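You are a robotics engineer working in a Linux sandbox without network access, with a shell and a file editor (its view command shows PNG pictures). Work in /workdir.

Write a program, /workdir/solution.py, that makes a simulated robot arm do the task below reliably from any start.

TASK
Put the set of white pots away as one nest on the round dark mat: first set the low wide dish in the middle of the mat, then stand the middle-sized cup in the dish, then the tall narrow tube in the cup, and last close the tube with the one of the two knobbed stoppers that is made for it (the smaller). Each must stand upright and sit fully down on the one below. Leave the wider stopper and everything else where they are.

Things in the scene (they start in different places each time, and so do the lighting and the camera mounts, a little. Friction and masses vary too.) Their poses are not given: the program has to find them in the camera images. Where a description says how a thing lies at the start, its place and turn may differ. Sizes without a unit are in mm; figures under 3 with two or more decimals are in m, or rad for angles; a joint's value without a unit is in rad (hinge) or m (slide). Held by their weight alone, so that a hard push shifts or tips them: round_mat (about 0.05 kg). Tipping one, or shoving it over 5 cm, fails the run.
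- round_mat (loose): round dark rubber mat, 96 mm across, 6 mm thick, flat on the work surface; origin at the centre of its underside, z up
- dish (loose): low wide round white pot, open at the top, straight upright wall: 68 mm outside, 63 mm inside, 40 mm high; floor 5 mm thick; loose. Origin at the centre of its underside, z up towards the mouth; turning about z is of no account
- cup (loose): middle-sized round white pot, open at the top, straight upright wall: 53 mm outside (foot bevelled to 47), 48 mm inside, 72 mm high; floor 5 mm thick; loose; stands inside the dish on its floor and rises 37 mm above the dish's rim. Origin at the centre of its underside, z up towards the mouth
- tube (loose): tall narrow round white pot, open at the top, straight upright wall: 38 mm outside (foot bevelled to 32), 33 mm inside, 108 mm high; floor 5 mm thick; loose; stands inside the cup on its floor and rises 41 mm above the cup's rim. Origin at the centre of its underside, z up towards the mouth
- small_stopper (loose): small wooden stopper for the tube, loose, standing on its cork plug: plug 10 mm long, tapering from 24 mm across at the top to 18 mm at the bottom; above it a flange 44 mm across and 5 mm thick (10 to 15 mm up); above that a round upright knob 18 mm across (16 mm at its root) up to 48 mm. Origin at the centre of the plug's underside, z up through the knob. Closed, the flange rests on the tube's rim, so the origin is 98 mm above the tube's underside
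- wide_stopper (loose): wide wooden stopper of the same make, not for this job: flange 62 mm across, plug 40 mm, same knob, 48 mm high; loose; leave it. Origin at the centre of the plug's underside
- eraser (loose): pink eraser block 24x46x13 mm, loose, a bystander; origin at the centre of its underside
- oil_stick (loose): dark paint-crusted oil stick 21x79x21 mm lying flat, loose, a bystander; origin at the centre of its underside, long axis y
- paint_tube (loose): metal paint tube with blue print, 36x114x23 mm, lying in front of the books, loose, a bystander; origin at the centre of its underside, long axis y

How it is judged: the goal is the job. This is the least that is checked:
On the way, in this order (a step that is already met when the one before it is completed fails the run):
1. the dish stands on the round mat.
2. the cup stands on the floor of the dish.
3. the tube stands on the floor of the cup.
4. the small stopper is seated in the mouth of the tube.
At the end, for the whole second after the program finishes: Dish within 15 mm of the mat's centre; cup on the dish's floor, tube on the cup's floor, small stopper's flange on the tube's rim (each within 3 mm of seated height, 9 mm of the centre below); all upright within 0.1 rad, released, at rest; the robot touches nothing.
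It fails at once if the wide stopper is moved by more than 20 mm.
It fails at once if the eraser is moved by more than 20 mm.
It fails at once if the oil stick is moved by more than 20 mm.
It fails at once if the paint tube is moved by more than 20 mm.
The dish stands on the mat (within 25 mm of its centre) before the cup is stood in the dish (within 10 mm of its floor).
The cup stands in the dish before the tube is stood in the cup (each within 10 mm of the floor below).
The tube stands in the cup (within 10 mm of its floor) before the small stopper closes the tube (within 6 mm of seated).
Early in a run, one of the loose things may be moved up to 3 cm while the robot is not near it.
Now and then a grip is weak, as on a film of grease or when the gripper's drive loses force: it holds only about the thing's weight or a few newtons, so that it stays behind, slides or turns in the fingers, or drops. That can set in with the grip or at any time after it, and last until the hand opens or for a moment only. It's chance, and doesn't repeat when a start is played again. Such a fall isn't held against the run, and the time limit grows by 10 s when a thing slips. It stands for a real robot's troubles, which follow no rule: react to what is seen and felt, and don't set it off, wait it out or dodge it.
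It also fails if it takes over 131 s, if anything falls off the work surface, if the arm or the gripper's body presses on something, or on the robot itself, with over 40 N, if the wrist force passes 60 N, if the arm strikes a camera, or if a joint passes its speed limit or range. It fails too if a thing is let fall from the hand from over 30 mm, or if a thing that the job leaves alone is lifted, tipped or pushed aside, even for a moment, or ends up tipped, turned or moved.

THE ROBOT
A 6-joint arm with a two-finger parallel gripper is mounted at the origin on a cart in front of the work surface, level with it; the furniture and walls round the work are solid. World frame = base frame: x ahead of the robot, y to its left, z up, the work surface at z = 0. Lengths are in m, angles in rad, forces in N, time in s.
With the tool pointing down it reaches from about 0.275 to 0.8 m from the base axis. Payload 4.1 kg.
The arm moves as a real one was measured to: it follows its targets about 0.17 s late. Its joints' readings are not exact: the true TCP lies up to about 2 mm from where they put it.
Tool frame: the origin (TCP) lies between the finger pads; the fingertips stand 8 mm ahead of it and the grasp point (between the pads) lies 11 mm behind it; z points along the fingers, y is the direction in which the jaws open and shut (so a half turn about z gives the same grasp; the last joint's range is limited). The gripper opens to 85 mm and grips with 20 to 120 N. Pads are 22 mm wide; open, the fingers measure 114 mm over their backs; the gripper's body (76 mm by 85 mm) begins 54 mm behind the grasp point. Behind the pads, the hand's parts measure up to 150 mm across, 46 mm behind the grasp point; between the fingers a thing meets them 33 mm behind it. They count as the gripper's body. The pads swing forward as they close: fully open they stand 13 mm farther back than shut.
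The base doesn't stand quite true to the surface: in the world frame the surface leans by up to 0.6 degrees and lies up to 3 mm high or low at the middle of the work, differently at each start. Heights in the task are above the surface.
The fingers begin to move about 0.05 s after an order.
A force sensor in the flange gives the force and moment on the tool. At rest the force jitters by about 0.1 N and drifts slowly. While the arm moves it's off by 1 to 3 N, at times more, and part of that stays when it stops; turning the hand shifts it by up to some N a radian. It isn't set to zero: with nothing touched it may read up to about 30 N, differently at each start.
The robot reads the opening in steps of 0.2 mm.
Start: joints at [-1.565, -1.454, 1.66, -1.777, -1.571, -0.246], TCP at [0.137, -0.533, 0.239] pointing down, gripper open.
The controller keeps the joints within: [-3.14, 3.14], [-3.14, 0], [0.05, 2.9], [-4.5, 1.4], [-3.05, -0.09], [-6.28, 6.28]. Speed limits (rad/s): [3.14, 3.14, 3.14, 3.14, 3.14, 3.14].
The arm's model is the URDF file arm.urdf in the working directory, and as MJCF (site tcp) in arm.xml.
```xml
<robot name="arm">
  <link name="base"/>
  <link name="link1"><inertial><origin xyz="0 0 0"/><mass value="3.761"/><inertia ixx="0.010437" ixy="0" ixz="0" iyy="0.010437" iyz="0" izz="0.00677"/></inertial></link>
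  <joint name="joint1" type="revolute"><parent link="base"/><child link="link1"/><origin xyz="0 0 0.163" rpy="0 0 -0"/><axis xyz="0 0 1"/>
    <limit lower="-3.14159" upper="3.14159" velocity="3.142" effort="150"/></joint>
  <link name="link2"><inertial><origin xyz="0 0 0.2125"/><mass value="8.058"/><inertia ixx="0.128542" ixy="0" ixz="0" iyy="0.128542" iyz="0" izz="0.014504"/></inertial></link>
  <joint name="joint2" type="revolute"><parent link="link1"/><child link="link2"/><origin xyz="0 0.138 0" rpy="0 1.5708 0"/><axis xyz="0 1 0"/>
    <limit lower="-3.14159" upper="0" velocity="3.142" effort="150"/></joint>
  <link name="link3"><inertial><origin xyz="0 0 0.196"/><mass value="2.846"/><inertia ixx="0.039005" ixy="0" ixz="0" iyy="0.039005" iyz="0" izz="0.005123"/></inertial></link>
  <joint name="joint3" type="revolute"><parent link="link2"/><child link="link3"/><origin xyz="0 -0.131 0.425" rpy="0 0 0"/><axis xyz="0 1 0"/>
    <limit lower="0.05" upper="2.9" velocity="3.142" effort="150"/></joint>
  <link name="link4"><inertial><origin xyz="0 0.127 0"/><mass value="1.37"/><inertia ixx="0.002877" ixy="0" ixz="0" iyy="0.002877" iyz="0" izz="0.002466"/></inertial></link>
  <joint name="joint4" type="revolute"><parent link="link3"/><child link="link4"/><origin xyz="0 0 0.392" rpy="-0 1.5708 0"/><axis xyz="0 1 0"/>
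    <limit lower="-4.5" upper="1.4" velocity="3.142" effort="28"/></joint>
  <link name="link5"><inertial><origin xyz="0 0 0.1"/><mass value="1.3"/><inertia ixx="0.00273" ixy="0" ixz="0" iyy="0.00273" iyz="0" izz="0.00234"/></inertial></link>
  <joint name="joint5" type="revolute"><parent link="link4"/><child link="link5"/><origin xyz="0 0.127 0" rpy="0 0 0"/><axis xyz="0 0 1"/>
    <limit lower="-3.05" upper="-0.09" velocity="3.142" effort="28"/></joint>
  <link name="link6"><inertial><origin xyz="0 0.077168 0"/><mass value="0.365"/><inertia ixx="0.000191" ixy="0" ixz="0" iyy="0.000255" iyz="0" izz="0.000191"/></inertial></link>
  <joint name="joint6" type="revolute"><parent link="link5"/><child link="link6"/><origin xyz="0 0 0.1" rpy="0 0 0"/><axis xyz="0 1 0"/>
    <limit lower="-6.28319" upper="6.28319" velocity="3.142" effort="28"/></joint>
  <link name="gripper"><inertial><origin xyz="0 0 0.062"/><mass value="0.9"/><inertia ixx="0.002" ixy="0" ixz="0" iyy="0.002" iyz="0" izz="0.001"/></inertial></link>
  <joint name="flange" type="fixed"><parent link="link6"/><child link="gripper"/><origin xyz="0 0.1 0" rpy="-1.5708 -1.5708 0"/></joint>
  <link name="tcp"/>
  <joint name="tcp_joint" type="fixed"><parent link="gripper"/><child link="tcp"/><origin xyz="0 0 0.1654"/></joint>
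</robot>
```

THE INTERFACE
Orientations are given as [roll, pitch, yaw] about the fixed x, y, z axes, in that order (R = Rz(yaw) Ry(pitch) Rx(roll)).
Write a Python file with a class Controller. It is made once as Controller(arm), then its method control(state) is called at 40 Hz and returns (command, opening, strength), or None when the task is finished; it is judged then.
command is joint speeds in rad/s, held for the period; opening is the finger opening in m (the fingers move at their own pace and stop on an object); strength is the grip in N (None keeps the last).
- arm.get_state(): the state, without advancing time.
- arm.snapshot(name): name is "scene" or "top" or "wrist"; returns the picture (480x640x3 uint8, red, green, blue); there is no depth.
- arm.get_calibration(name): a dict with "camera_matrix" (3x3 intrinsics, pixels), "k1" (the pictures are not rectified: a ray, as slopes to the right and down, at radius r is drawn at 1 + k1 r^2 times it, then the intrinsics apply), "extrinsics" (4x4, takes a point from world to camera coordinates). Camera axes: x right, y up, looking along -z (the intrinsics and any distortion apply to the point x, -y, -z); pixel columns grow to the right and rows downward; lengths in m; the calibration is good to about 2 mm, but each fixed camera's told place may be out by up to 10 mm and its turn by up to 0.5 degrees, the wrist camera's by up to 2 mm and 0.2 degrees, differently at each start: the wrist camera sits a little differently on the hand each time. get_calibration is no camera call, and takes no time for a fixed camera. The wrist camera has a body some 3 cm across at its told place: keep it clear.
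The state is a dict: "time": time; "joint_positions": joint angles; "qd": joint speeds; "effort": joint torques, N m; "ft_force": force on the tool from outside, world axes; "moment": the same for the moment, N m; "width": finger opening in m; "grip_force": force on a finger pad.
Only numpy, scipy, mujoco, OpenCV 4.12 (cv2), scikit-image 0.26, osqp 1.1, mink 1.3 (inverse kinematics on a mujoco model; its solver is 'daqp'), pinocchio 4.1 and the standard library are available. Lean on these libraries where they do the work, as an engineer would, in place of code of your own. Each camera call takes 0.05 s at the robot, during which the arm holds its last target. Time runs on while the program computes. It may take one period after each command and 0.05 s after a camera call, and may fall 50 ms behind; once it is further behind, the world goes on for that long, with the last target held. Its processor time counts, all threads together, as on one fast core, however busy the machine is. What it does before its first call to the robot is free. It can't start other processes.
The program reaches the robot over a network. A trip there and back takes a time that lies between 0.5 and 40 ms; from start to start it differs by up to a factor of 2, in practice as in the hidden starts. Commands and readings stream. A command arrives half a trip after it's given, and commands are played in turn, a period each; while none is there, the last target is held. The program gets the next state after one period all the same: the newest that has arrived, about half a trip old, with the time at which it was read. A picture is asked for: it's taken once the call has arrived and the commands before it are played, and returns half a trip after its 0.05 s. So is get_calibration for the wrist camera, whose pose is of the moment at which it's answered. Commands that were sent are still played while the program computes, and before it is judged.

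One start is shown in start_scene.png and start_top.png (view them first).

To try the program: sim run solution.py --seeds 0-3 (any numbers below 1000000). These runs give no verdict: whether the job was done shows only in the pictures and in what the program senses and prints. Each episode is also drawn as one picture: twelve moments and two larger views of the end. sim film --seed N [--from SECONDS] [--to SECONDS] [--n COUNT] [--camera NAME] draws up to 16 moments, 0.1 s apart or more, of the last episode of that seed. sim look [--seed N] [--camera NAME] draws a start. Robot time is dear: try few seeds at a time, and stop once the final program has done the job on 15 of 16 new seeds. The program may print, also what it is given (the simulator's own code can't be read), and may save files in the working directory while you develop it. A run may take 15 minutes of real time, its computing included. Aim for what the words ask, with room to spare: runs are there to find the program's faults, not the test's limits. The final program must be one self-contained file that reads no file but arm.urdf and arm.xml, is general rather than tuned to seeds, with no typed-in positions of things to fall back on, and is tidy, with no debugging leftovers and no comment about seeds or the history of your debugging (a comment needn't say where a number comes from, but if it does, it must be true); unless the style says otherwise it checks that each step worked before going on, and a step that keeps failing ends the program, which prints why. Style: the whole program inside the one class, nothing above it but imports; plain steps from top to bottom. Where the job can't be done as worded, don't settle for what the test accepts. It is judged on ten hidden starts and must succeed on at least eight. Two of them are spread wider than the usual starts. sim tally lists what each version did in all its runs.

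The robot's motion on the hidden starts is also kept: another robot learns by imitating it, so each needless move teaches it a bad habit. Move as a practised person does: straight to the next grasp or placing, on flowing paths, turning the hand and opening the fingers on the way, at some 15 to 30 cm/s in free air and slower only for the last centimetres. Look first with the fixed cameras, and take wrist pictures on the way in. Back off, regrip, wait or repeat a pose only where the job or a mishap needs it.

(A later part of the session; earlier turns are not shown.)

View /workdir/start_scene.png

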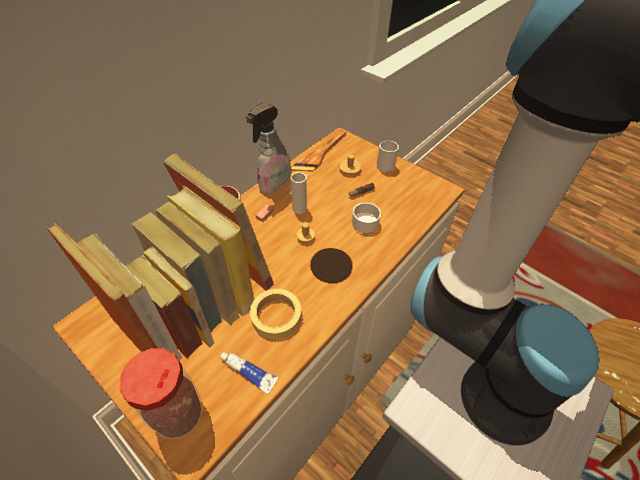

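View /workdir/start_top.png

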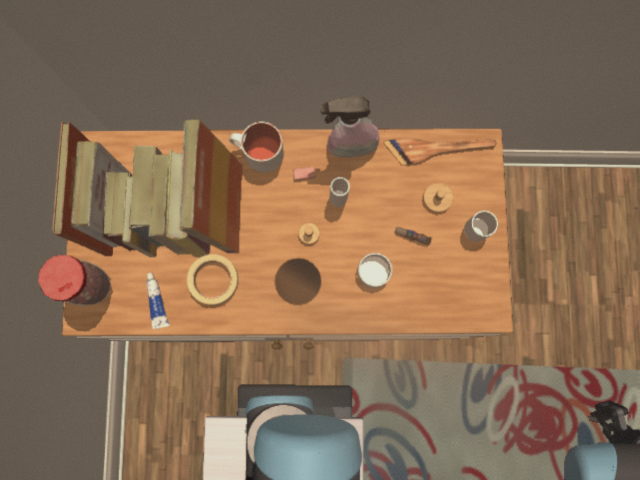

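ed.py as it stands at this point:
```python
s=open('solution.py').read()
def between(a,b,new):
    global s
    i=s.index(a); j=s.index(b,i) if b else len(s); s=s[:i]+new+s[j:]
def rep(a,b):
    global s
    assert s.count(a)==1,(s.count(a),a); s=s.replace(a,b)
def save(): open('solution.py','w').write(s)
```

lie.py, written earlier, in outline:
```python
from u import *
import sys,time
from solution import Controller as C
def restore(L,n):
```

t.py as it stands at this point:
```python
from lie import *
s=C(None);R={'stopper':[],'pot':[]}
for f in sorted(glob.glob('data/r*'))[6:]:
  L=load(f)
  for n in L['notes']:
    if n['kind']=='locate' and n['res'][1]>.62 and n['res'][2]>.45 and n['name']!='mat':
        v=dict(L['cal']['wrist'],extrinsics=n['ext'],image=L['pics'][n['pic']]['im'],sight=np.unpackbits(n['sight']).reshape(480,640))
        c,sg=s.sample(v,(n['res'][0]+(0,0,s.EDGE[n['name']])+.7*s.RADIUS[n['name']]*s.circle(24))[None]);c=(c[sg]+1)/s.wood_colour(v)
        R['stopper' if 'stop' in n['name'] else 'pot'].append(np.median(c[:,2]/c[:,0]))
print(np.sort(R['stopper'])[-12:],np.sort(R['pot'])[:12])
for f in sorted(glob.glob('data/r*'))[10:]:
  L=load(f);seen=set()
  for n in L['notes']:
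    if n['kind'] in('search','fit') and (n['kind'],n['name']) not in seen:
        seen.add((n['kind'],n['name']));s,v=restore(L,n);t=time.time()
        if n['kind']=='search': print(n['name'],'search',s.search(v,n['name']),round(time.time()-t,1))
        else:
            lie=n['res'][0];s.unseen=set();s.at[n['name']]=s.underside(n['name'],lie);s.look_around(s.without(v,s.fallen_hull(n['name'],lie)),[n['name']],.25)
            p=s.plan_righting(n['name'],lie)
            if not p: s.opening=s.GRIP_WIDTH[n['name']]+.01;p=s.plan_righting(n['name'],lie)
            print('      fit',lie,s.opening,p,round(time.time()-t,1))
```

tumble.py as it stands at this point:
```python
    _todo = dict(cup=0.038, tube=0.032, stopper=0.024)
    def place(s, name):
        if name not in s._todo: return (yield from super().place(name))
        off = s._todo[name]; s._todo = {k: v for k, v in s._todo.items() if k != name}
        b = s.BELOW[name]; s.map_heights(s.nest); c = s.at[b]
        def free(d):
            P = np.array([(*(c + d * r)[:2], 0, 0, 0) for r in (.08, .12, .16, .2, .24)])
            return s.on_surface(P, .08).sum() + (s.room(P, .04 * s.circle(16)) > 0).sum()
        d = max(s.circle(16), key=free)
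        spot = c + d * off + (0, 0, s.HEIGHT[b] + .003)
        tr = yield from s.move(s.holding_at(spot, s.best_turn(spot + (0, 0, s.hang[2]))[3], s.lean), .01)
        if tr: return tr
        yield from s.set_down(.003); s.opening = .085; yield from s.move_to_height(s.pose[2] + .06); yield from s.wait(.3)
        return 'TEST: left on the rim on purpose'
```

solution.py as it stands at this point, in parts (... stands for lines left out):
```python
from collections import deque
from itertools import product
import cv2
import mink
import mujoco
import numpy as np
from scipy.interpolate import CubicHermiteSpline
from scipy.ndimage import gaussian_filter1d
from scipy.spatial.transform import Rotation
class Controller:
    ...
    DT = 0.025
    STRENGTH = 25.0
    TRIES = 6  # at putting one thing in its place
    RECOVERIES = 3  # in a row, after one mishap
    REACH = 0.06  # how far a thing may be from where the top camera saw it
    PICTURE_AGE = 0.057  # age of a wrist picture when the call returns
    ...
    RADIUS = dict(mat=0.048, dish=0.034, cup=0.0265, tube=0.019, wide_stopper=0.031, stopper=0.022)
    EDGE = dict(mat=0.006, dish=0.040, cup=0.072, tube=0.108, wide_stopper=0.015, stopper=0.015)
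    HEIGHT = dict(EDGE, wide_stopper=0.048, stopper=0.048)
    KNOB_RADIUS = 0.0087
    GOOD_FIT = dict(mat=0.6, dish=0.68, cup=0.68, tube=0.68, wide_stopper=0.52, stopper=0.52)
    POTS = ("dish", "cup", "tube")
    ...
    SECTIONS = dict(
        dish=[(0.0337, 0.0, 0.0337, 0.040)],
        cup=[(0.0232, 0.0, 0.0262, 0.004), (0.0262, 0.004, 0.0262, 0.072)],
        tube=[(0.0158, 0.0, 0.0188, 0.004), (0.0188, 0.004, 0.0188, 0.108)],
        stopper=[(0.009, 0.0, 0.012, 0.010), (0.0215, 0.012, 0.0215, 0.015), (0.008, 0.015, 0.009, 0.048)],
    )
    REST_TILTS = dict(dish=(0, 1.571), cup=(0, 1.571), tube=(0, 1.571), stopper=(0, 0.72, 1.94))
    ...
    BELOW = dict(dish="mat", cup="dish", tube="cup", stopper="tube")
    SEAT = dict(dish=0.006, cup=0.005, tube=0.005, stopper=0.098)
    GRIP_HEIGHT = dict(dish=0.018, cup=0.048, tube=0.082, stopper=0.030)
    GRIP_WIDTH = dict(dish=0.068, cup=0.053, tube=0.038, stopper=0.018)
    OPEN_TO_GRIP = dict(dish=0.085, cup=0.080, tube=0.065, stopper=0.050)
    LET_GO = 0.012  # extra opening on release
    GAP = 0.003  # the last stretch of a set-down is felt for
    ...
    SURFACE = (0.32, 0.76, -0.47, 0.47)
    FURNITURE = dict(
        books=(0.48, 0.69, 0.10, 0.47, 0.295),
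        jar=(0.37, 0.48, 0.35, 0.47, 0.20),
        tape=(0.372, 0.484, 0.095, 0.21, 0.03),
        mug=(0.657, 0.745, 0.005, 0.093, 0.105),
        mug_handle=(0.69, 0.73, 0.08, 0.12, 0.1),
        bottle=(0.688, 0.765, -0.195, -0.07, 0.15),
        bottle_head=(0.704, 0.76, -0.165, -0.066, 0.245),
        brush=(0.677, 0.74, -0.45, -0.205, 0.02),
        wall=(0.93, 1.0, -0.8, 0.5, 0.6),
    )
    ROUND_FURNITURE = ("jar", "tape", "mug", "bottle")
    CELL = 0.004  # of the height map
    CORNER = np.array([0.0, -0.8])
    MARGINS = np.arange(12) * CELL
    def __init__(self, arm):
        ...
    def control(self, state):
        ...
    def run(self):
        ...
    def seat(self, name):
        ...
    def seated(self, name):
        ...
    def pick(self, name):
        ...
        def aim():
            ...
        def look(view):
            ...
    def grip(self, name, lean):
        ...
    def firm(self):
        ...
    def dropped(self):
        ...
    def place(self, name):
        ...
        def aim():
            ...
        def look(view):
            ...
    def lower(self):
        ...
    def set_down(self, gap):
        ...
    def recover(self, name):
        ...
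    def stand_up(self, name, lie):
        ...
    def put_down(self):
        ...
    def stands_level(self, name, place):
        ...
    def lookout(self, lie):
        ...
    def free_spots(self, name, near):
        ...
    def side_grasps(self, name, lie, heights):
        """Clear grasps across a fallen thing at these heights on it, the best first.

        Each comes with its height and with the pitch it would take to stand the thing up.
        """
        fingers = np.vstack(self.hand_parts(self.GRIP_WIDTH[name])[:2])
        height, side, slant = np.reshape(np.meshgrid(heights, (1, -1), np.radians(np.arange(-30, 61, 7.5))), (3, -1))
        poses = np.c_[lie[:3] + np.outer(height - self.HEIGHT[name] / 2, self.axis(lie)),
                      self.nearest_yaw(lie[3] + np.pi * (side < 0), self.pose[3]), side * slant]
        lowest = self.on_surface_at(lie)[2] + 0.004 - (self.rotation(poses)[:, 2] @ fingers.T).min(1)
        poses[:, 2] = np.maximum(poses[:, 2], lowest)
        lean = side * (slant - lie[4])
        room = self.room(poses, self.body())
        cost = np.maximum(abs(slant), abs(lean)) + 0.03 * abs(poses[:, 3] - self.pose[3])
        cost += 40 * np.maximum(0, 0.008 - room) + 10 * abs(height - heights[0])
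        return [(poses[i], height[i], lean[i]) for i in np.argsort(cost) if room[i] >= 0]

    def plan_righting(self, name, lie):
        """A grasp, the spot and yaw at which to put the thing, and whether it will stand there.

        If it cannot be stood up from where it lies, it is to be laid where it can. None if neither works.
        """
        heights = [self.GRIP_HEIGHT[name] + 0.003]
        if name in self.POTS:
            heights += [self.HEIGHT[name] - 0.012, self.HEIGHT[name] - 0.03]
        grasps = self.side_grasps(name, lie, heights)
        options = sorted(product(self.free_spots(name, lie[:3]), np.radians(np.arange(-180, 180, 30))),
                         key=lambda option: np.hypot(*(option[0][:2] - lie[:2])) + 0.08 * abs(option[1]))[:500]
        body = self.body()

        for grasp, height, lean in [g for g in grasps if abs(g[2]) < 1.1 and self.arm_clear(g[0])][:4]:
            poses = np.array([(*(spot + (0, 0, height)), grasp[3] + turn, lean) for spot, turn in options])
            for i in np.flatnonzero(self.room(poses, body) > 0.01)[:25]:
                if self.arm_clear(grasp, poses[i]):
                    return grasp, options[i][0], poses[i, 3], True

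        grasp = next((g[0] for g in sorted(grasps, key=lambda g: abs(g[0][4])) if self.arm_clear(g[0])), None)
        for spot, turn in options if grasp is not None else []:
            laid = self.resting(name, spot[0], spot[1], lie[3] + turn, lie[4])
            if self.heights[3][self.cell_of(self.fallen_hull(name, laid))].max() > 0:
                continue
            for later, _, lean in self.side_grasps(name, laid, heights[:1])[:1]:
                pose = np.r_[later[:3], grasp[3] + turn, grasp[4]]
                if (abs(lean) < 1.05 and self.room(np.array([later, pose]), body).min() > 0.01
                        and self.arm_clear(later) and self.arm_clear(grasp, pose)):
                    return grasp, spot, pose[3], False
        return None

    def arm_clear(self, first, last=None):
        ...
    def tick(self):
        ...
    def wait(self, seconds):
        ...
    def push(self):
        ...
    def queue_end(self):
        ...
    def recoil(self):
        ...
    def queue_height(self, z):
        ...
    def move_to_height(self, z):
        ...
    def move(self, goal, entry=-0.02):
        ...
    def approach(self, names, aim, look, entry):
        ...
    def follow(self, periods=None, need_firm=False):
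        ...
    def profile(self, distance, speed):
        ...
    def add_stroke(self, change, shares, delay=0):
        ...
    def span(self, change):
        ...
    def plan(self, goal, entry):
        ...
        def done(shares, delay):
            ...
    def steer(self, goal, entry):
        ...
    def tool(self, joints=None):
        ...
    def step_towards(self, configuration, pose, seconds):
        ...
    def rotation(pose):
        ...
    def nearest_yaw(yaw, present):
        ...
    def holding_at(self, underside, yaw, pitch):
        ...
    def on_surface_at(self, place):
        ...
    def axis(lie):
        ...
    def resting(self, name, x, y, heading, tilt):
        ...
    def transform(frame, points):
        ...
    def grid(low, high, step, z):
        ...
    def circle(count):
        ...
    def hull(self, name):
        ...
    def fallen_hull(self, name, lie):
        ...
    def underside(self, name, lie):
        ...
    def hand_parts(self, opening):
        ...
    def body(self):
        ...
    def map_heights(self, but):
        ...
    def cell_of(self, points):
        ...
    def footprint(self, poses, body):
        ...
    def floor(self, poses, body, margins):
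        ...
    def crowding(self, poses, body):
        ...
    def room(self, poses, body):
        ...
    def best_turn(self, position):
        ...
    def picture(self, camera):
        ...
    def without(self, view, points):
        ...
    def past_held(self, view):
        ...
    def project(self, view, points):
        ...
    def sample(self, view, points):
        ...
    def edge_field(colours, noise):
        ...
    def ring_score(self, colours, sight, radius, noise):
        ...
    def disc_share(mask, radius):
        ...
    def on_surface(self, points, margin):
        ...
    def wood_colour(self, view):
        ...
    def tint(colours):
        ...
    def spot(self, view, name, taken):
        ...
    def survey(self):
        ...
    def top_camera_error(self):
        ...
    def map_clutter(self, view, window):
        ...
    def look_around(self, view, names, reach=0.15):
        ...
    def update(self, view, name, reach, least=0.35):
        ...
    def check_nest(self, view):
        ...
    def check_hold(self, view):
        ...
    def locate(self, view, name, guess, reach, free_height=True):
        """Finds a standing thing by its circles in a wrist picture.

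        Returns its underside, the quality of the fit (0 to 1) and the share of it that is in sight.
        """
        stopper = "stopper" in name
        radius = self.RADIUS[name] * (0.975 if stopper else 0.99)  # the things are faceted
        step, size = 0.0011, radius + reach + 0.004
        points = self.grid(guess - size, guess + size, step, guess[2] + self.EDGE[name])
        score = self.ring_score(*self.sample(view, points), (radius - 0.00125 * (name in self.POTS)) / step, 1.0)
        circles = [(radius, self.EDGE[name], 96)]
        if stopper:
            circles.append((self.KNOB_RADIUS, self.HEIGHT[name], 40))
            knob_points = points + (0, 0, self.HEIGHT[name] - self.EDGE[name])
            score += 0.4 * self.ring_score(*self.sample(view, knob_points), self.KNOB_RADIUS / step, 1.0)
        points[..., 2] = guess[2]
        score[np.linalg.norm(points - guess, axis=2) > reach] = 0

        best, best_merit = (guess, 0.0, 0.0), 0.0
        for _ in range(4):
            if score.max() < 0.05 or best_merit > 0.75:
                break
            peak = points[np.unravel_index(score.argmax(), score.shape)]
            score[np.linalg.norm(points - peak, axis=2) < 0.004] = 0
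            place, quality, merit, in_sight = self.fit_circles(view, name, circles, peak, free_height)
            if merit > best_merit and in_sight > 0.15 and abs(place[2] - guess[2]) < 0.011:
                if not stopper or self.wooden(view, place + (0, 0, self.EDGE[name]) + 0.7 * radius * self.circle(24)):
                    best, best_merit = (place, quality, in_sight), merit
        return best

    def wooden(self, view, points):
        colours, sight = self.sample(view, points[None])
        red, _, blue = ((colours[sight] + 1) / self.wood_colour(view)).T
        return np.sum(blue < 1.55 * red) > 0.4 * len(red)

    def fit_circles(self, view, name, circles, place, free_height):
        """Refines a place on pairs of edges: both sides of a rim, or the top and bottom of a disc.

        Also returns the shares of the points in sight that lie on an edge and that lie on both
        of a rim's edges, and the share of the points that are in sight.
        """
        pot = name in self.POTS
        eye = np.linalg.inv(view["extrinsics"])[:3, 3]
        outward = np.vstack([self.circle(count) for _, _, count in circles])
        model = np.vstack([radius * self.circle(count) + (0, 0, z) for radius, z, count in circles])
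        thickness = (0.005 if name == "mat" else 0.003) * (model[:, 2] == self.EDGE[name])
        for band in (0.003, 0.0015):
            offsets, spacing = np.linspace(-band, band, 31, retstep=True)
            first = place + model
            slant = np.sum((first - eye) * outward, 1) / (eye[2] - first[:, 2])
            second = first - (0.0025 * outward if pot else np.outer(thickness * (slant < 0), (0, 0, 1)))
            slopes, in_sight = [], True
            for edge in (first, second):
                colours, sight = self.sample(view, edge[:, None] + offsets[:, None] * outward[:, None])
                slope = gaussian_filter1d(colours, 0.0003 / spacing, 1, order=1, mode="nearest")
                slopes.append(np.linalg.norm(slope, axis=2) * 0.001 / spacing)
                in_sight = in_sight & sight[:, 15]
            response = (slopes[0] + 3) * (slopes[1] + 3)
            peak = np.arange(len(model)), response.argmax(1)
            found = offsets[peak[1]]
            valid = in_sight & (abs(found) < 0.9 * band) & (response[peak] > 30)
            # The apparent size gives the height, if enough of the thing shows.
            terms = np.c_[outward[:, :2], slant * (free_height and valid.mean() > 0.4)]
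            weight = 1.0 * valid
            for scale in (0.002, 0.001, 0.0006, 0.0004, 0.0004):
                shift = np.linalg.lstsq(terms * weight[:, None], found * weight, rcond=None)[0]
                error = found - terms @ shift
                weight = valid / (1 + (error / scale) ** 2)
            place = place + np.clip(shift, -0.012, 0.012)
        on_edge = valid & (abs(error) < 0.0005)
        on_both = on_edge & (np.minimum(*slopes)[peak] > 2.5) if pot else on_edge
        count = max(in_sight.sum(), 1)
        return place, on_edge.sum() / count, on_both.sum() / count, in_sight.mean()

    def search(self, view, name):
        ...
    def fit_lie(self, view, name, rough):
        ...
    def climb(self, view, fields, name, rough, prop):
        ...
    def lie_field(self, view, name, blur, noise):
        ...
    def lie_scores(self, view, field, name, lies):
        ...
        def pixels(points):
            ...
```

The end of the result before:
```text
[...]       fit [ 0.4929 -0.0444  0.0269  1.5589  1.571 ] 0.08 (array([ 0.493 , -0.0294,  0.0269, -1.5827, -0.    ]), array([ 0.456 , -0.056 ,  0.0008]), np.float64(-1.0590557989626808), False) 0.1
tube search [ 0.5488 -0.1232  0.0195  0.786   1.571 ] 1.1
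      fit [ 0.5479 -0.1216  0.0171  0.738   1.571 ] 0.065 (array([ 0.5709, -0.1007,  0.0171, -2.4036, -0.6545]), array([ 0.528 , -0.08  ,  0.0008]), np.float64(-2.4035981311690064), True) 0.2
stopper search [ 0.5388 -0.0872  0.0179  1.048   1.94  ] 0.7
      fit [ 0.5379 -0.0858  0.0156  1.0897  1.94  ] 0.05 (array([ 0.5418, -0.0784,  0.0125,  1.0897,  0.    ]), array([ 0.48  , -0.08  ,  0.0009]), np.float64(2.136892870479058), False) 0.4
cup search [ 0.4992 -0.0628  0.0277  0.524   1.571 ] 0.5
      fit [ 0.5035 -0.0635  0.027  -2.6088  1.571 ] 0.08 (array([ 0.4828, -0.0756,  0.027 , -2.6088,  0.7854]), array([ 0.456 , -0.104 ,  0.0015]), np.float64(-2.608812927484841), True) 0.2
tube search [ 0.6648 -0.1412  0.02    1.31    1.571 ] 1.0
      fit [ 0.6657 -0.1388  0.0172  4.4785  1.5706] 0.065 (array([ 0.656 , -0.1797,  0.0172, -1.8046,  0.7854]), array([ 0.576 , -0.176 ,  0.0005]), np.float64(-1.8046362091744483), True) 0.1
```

```bash
cd /workdir; python - <<'E'
from ed import *
rep('''                if not stopper or self.wooden(view, place + (0, 0, self.EDGE[name]) + 0.7 * radius * self.circle(24)):
                    best, best_merit = (place, quality, in_sight), merit
        return best
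''','''                best, best_merit = (place, quality, in_sight), merit
        if name == "stopper" and not self.held and guess[2] > 0.05 and self.bare_tube(view, best[0]):
            return guess, 0.0, 0.0
        return best
''')
between("    def wooden(","    def fit_circles(",'''    def bare_tube(self, view, place):
        """Whether what looks like the stopper's flange is as white as the dish: the tube's own rim."""
        points = np.array([place + (0, 0, self.EDGE["stopper"]) + 0.015 * self.circle(48),
                           self.at["dish"] + (0, 0, self.EDGE["dish"]) + 0.028 * self.circle(48)])
        colours, sight = self.sample(view, points)
        blueness = (colours[..., 2] + 1) / (colours[..., 0] + 1)
        return sight.any(1).all() and np.median(blueness[0, sight[0]]) > 0.87 * np.percentile(blueness[1, sight[1]], 85)

''')
rep('''        heights = [self.GRIP_HEIGHT[name] + 0.003]
        if name in self.POTS:
            heights += [self.HEIGHT[name] - 0.012, self.HEIGHT[name] - 0.03]
''','''        heights = self.HEIGHT[name] - np.array([0.021, 0.012, 0.03] if name in self.POTS else [0.011])
''')
rep("for i in np.argsort(cost) if room[i] >= 0]","for i in np.argsort(cost) if room[i] >= 0 and abs(lean[i]) < 2]")
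save()
E
cat > t.py <<'E'
from lie import *
s=C(None)
for f in sorted(glob.glob('data/r*'))[int(sys.argv[1]):]:
  L=load(f)
  for n in L['notes']:
    if n['kind']=='locate' and n['name']=='dish' and n['reach']==.012: s.at['dish']=n['res'][0]
    if n['kind']=='locate' and n['name']=='stopper' and not n['held'] and n['guess'][2]>.05 and n['res'][1]>.5 and n['res'][2]>.4:
        v=dict(L['cal']['wrist'],extrinsics=n['ext'],image=L['pics'][n['pic']]['im'],sight=np.unpackbits(n['sight']).reshape(480,640));p=n['res'][0]
        c,g=s.sample(v,np.array([p+(0,0,.015)+.015*s.circle(48),s.at['dish']+(0,0,.04)+.028*s.circle(48)]));b=(c[...,2]+1)/(c[...,0]+1)
        print(n['reach'],round(n['res'][1],2),s.bare_tube(v,p),np.median(b[0,g[0]])/np.percentile(b[1,g[1]],85))
E
python t.py 6; sed -i 's/_todo = dict(cup=0.038, tube=0.032, stopper=0.024)/_todo = dict(stopper=0.024)/' tumble.py; cat solution.py wrap.py tumble.py > dev2.py; sim run dev2.py --seeds 8,11,12
```

```text
0.012 0.82 False 0.657424
0.012 0.72 False 0.615923
0.012 0.63 False 0.63435686
0.012 0.82 False 0.59070235
0.012 0.72 False 0.6120049
0.012 0.77 False 0.56841713
0.012 0.73 False 0.675588
0.012 0.85 False 0.6111865
0.012 0.64 False 0.6586574
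0.05 0.51 True 0.98372185
0.05 0.51 True 0.99581873
0.05 0.51 True 0.9963874
0.05 0.68 False 0.6839672
seed 8: ran (48.98 s, 3.59 s of it while the program computed)
  peaks (forces smoothed over 0.04 s; joint_speed as a share of its limit): {'wrist_N': 14.28, 'joint_speed': 0.28}
  printed:
    data/r1799221812601718801.pkl
    stopper: TEST: left on the rim on purpose
       (t=23.37)
    stopper: cannot be found
       (t=30.18)
    stopper: cannot be found
       (t=38.53)
    Giving up on the stopper after repeated failures; the last: cannot be found.
seed 11: ran (60.92 s, 4.51 s of it while the program computed)
  peaks (forces smoothed over 0.04 s; joint_speed as a share of its limit): {'wrist_N': 12.86, 'joint_speed': 0.5}
  printed:
    data/r1799221812708277871.pkl
    stopper: TEST: left on the rim on purpose
       (t=25.06)
    stopper: the grip went slack
       (t=43.61)
    stopper: cannot be found
       (t=51.67)
    Giving up on the stopper after repeated failures; the last: cannot be found.
seed 12: ran (49.38 s, 3.43 s of it while the program computed)
  peaks (forces smoothed over 0.04 s; joint_speed as a share of its limit): {'wrist_N': 13.48, 'joint_speed': 0.5}
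  printed:
    data/r1799221812793455922.pkl
    cup: the grip went slack
       (t=9.72)
    stopper: TEST: left on the rim on purpose
       (t=27.83)
    stopper: cannot be found
       (t=34.23)
    stopper: cannot be found
       (t=40.77)
    Giving up on the stopper after repeated failures; the last: cannot be found.
seed 8 drawn, picture: /workdir/pics/film_25_8.png
seed 11 drawn, picture: /workdir/pics/film_25_11.png
seed 12 drawn, picture: /workdir/pics/film_25_12.png
3 run
```

```bash
cd /workdir; python lie.py data/r17992218126* data/r179922181270* data/r179922181279*;  python -c "
import cv2,numpy as np
cv2.imwrite('m2.png',np.vstack([cv2.imread(f'pics/film_25_{i}.png')[675:] for i in (8,11,12)]))"; python rep.py data/r179922181270* | tail -32; python rep.py data/r1799221119761409440.pkl | tail -8
```

View /workdir/b.png

View /workdir/m2.png

```text
stopper [ 0.4868 -0.0952  0.0248  0.      0.    ] [ 0.4895 -0.0898  0.0277  0.6718  0.72  ] 0.038392512664149545 1.12
stopper [ 0.4868 -0.0952  0.0248  0.      0.    ] [ 0.4887 -0.0891  0.0278  0.7554  0.72  ] 0.02844723334998888 1.13
stopper [ 0.4868 -0.0952  0.0248  0.      0.    ] [ 0.4889 -0.0891  0.0278  0.7453  0.72  ] 0.02908657242642689 1.22
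stopper [ 0.4588 -0.1992  0.0206  5.24    0.72  ] [ 0.4783 -0.1853  0.0125 -1.5803  1.94  ] 0.0903840181758102 1.25
    (array([ 0.4782, -0.1974,  0.0084,  1.5613, -0.    ]), array([ 0.408 , -0.152 , -0.0038]), np.float64(1.5612731091166516), False)
stopper [ 0.408  -0.152   0.0133 -1.5803  1.94  ] [ 0.41   -0.1565  0.0104 -1.5747  1.94  ] 0.12820950689555213 1.05
    (array([ 0.41  , -0.1687,  0.0136,  1.5669, -0.9163]), array([ 0.408 , -0.152 , -0.0038]), np.float64(1.566942113846915), True)
stopper [ 0.3908 -0.1672  0.0202  5.24    0.72  ] [ 0.3989 -0.1769  0.0173 -1.0236  0.72  ] 0.03360135942056773 1.05
stopper [ 0.3908 -0.1672  0.0202  5.24    0.72  ] [ 0.399  -0.1772  0.0174 -1.0245  0.72  ] 0.035729195606558066 1.21
stopper [ 0.3808 -0.2172  0.021   3.406   1.94  ] [ 0.3793 -0.1919  0.0203 -3.1193  1.94  ] 0.03114841313137203 1.14
stopper [ 0.3808 -0.2132  0.021   3.406   1.94  ] [ 0.3789 -0.1886  0.0209 -3.0721  1.94  ] 0.023540320937487667 1.11
stopper [ 0.3748 -0.1832  0.021   3.406   1.94  ] [ 0.3782 -0.1791  0.0205 -3.131   1.94  ] 0.02940786251680166 1.16
25.35 PLAN [ 0.137  -0.5326  0.2393 -1.319   0.    ] (0, 87) 87 room [0.02] top 0.242
27.82 SEARCH stopper [ 0.4588 -0.1992  0.0206  5.24    0.72  ]
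27.82 PLAN [ 0.4815 -0.2381  0.14   -1.0432  0.    ] (0, 93) 93 room [0.02] top 0.239
30.90 FIT stopper (array([ 0.4783, -0.1853,  0.0125, -1.5803,  1.94  ]), np.float64(0.0903840181758102))
30.90   pic20 tube              [ 486.9 -324.7   13.6] d [0.2 0.4 0. ] cover 0.99/1.00
30.90   pic20 wide_stopper      [575.9 -85.2  -2.9] d [-22.  -19.2   0. ] cover 0.37/0.44
30.90 RIGHT stopper (array([ 0.4782, -0.1974,  0.0084,  1.5613, -0.    ]), array([ 0.408 , -0.152 , -0.0038]), np.float64(1.5612731091166516), False)
30.90 PLAN [ 0.4782 -0.1974  0.0084  1.5613 -0.    ] (0, 87) 111 room [0.02] top 0.156
35.03 PLAN [ 0.4079 -0.1641  0.0163  1.5613 -0.    ] (9, 42) 57 room [0.02] top 0.062
38.73 PLAN [ 0.4084 -0.107   0.14    1.5613  0.    ] (14, 41) 41 room [0.02] top 0.144
40.06 FIT stopper (array([ 0.41  , -0.1565,  0.0104, -1.5747,  1.94  ]), np.float64(0.12820950689555213))
40.06   pic21 tube              [ 486.8 -324.8   13.6] d [0. 0. 0.] cover 0.00/0.00
40.06   pic21 tube              [ 486.8 -324.8   13.6] d [0. 0. 0.] cover 0.00/0.00
40.06   pic21 wide_stopper      [601.9 -66.6  -2.9] d [ 4.  -0.5  0. ] cover 0.84/0.33
40.06 RIGHT stopper (array([ 0.41  , -0.1687,  0.0136,  1.5669, -0.9163]), array([ 0.408 , -0.152 , -0.0038]), np.float64(1.566942113846915), True)
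40.06 PLAN [ 0.41   -0.1687  0.0136  1.5669 -0.9163] (0, 64) 88 room [0.008] top 0.14
43.38 PLAN [ 0.408  -0.1445  0.0373  1.5669  1.0237] (12, 126) 154 room [0.016] top 0.157
44.66   pic22 stopper           [ 418.5 -132.2   14.8] d [ 8.4  2.  -4.1] cover 0.37/1.00
44.66   pic22 stopper           [ 486.8 -324.8  111.6] d [0. 0. 0.] cover 0.00/0.00
44.66   pic22 stopper           [ 423.5 -154.7   -6.3] d [13.5 14.  -2.6] cover 0.44/0.86
46.09 PLAN [ 0.137  -0.5326  0.2393 -1.319   0.    ] (0, 94) 94 room [0.02] top 0.245
48.74 SEARCH stopper [ 0.3908 -0.1672  0.0202  5.24    0.72  ]
48.74 PLAN [ 0.4135 -0.2061  0.14   -1.0432  0.    ] (0, 89) 89 room [0.02] top 0.239
51.67 FIT stopper (array([ 0.3989, -0.1769,  0.0173, -1.0236,  0.72  ]), np.float64(0.03360135942056773))
52.66   pic25 stopper           [ 399.6 -172.5   26.4] d [-10.6 -38.4   7.4] cover 0.40/1.00
52.66   pic25 stopper           [ 486.8 -324.8  111.6] d [0. 0. 0.] cover 0.00/0.00
52.66   pic25 stopper           [ 395.6 -172.3   -1.5] d [-17.9  33.8   2. ] cover 0.35/1.00
53.28 PLAN [ 0.137  -0.5326  0.2393 -1.319   0.    ] (0, 89) 89 room [0.02] top 0.245
55.81 SEARCH stopper [ 0.3908 -0.1672  0.0202  5.24    0.72  ]
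55.81 PLAN [ 0.4135 -0.2061  0.14   -1.0432  0.    ] (0, 89) 89 room [0.02] top 0.239
58.87 FIT stopper (array([ 0.399 , -0.1772,  0.0174, -1.0245,  0.72  ]), np.float64(0.035729195606558066))
cpu [(0.0, 0.534), (3.0, 0.124), (3.7, 0.034), (6.0, 0.085), (6.3, 0.055), (7.3, 0.036), (8.5, 0.057), (10.7, 0.075), (11.1, 0.032), (12.6, 0.032), (13.8, 0.051), (15.0, 0.047), (16.1, 0.062), (16.4, 0.031), (18.2, 0.039), (19.7, 0.066), (20.1, 0.044), (21.1, 0.025), (25.1, 0.132), (27.8, 0.722), (30.9, 1.711), (40.1, 1.27), (44.7, 0.089), (48.7, 0.626), (51.7, 1.407), (52.7, 0.134), (55.8, 0.871), (58.9, 1.352)]
75.17 SEARCH stopper [ 0.54   -0.088   0.0178  1.048   1.94  ]
75.17 PLAN [ 0.5175 -0.127   0.14   -2.0936  0.    ] (0, 110) 110 room [0.02] top 0.239
79.21 FIT stopper (array([ 0.5379, -0.0858,  0.0156,  1.0897,  1.94  ]), np.float64(0.09014982760814108))
79.21   pic31 tube              [ 485.4 -189.5   16.9] d [-0.6  0.6  0. ] cover 0.99/1.00
79.21 RIGHT stopper (None, None, None, False)
81.37   pic32 stopper           [ 526.3 -108.5   25.9] d [-1.3 -2.9  1.7] cover 0.42/1.00
81.37   pic32 stopper           [ 481.2 -191.8  115.5] d [-4.4 -2.1  0.6] cover 0.68/1.00
cpu [(0.0, 0.446), (1.9, 0.062), (2.2, 0.032), (4.3, 0.075), (4.7, 0.056), (5.8, 0.037), (7.3, 0.038), (7.7, 0.025), (12.4, 0.08), (15.6, 0.599), (19.1, 2.206), (26.5, 0.978), (35.4, 0.061), (37.8, 0.059), (38.1, 0.026), (39.6, 0.035), (40.6, 0.029), (41.9, 0.028), (45.4, 0.081), (48.4, 0.684), (51.8, 2.418), (61.4, 0.032), (63.7, 0.046), (66.8, 0.037), (67.2, 0.031), (72.2, 0.103), (75.2, 1.795), (79.2, 4.023), (81.4, 0.075)]
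```

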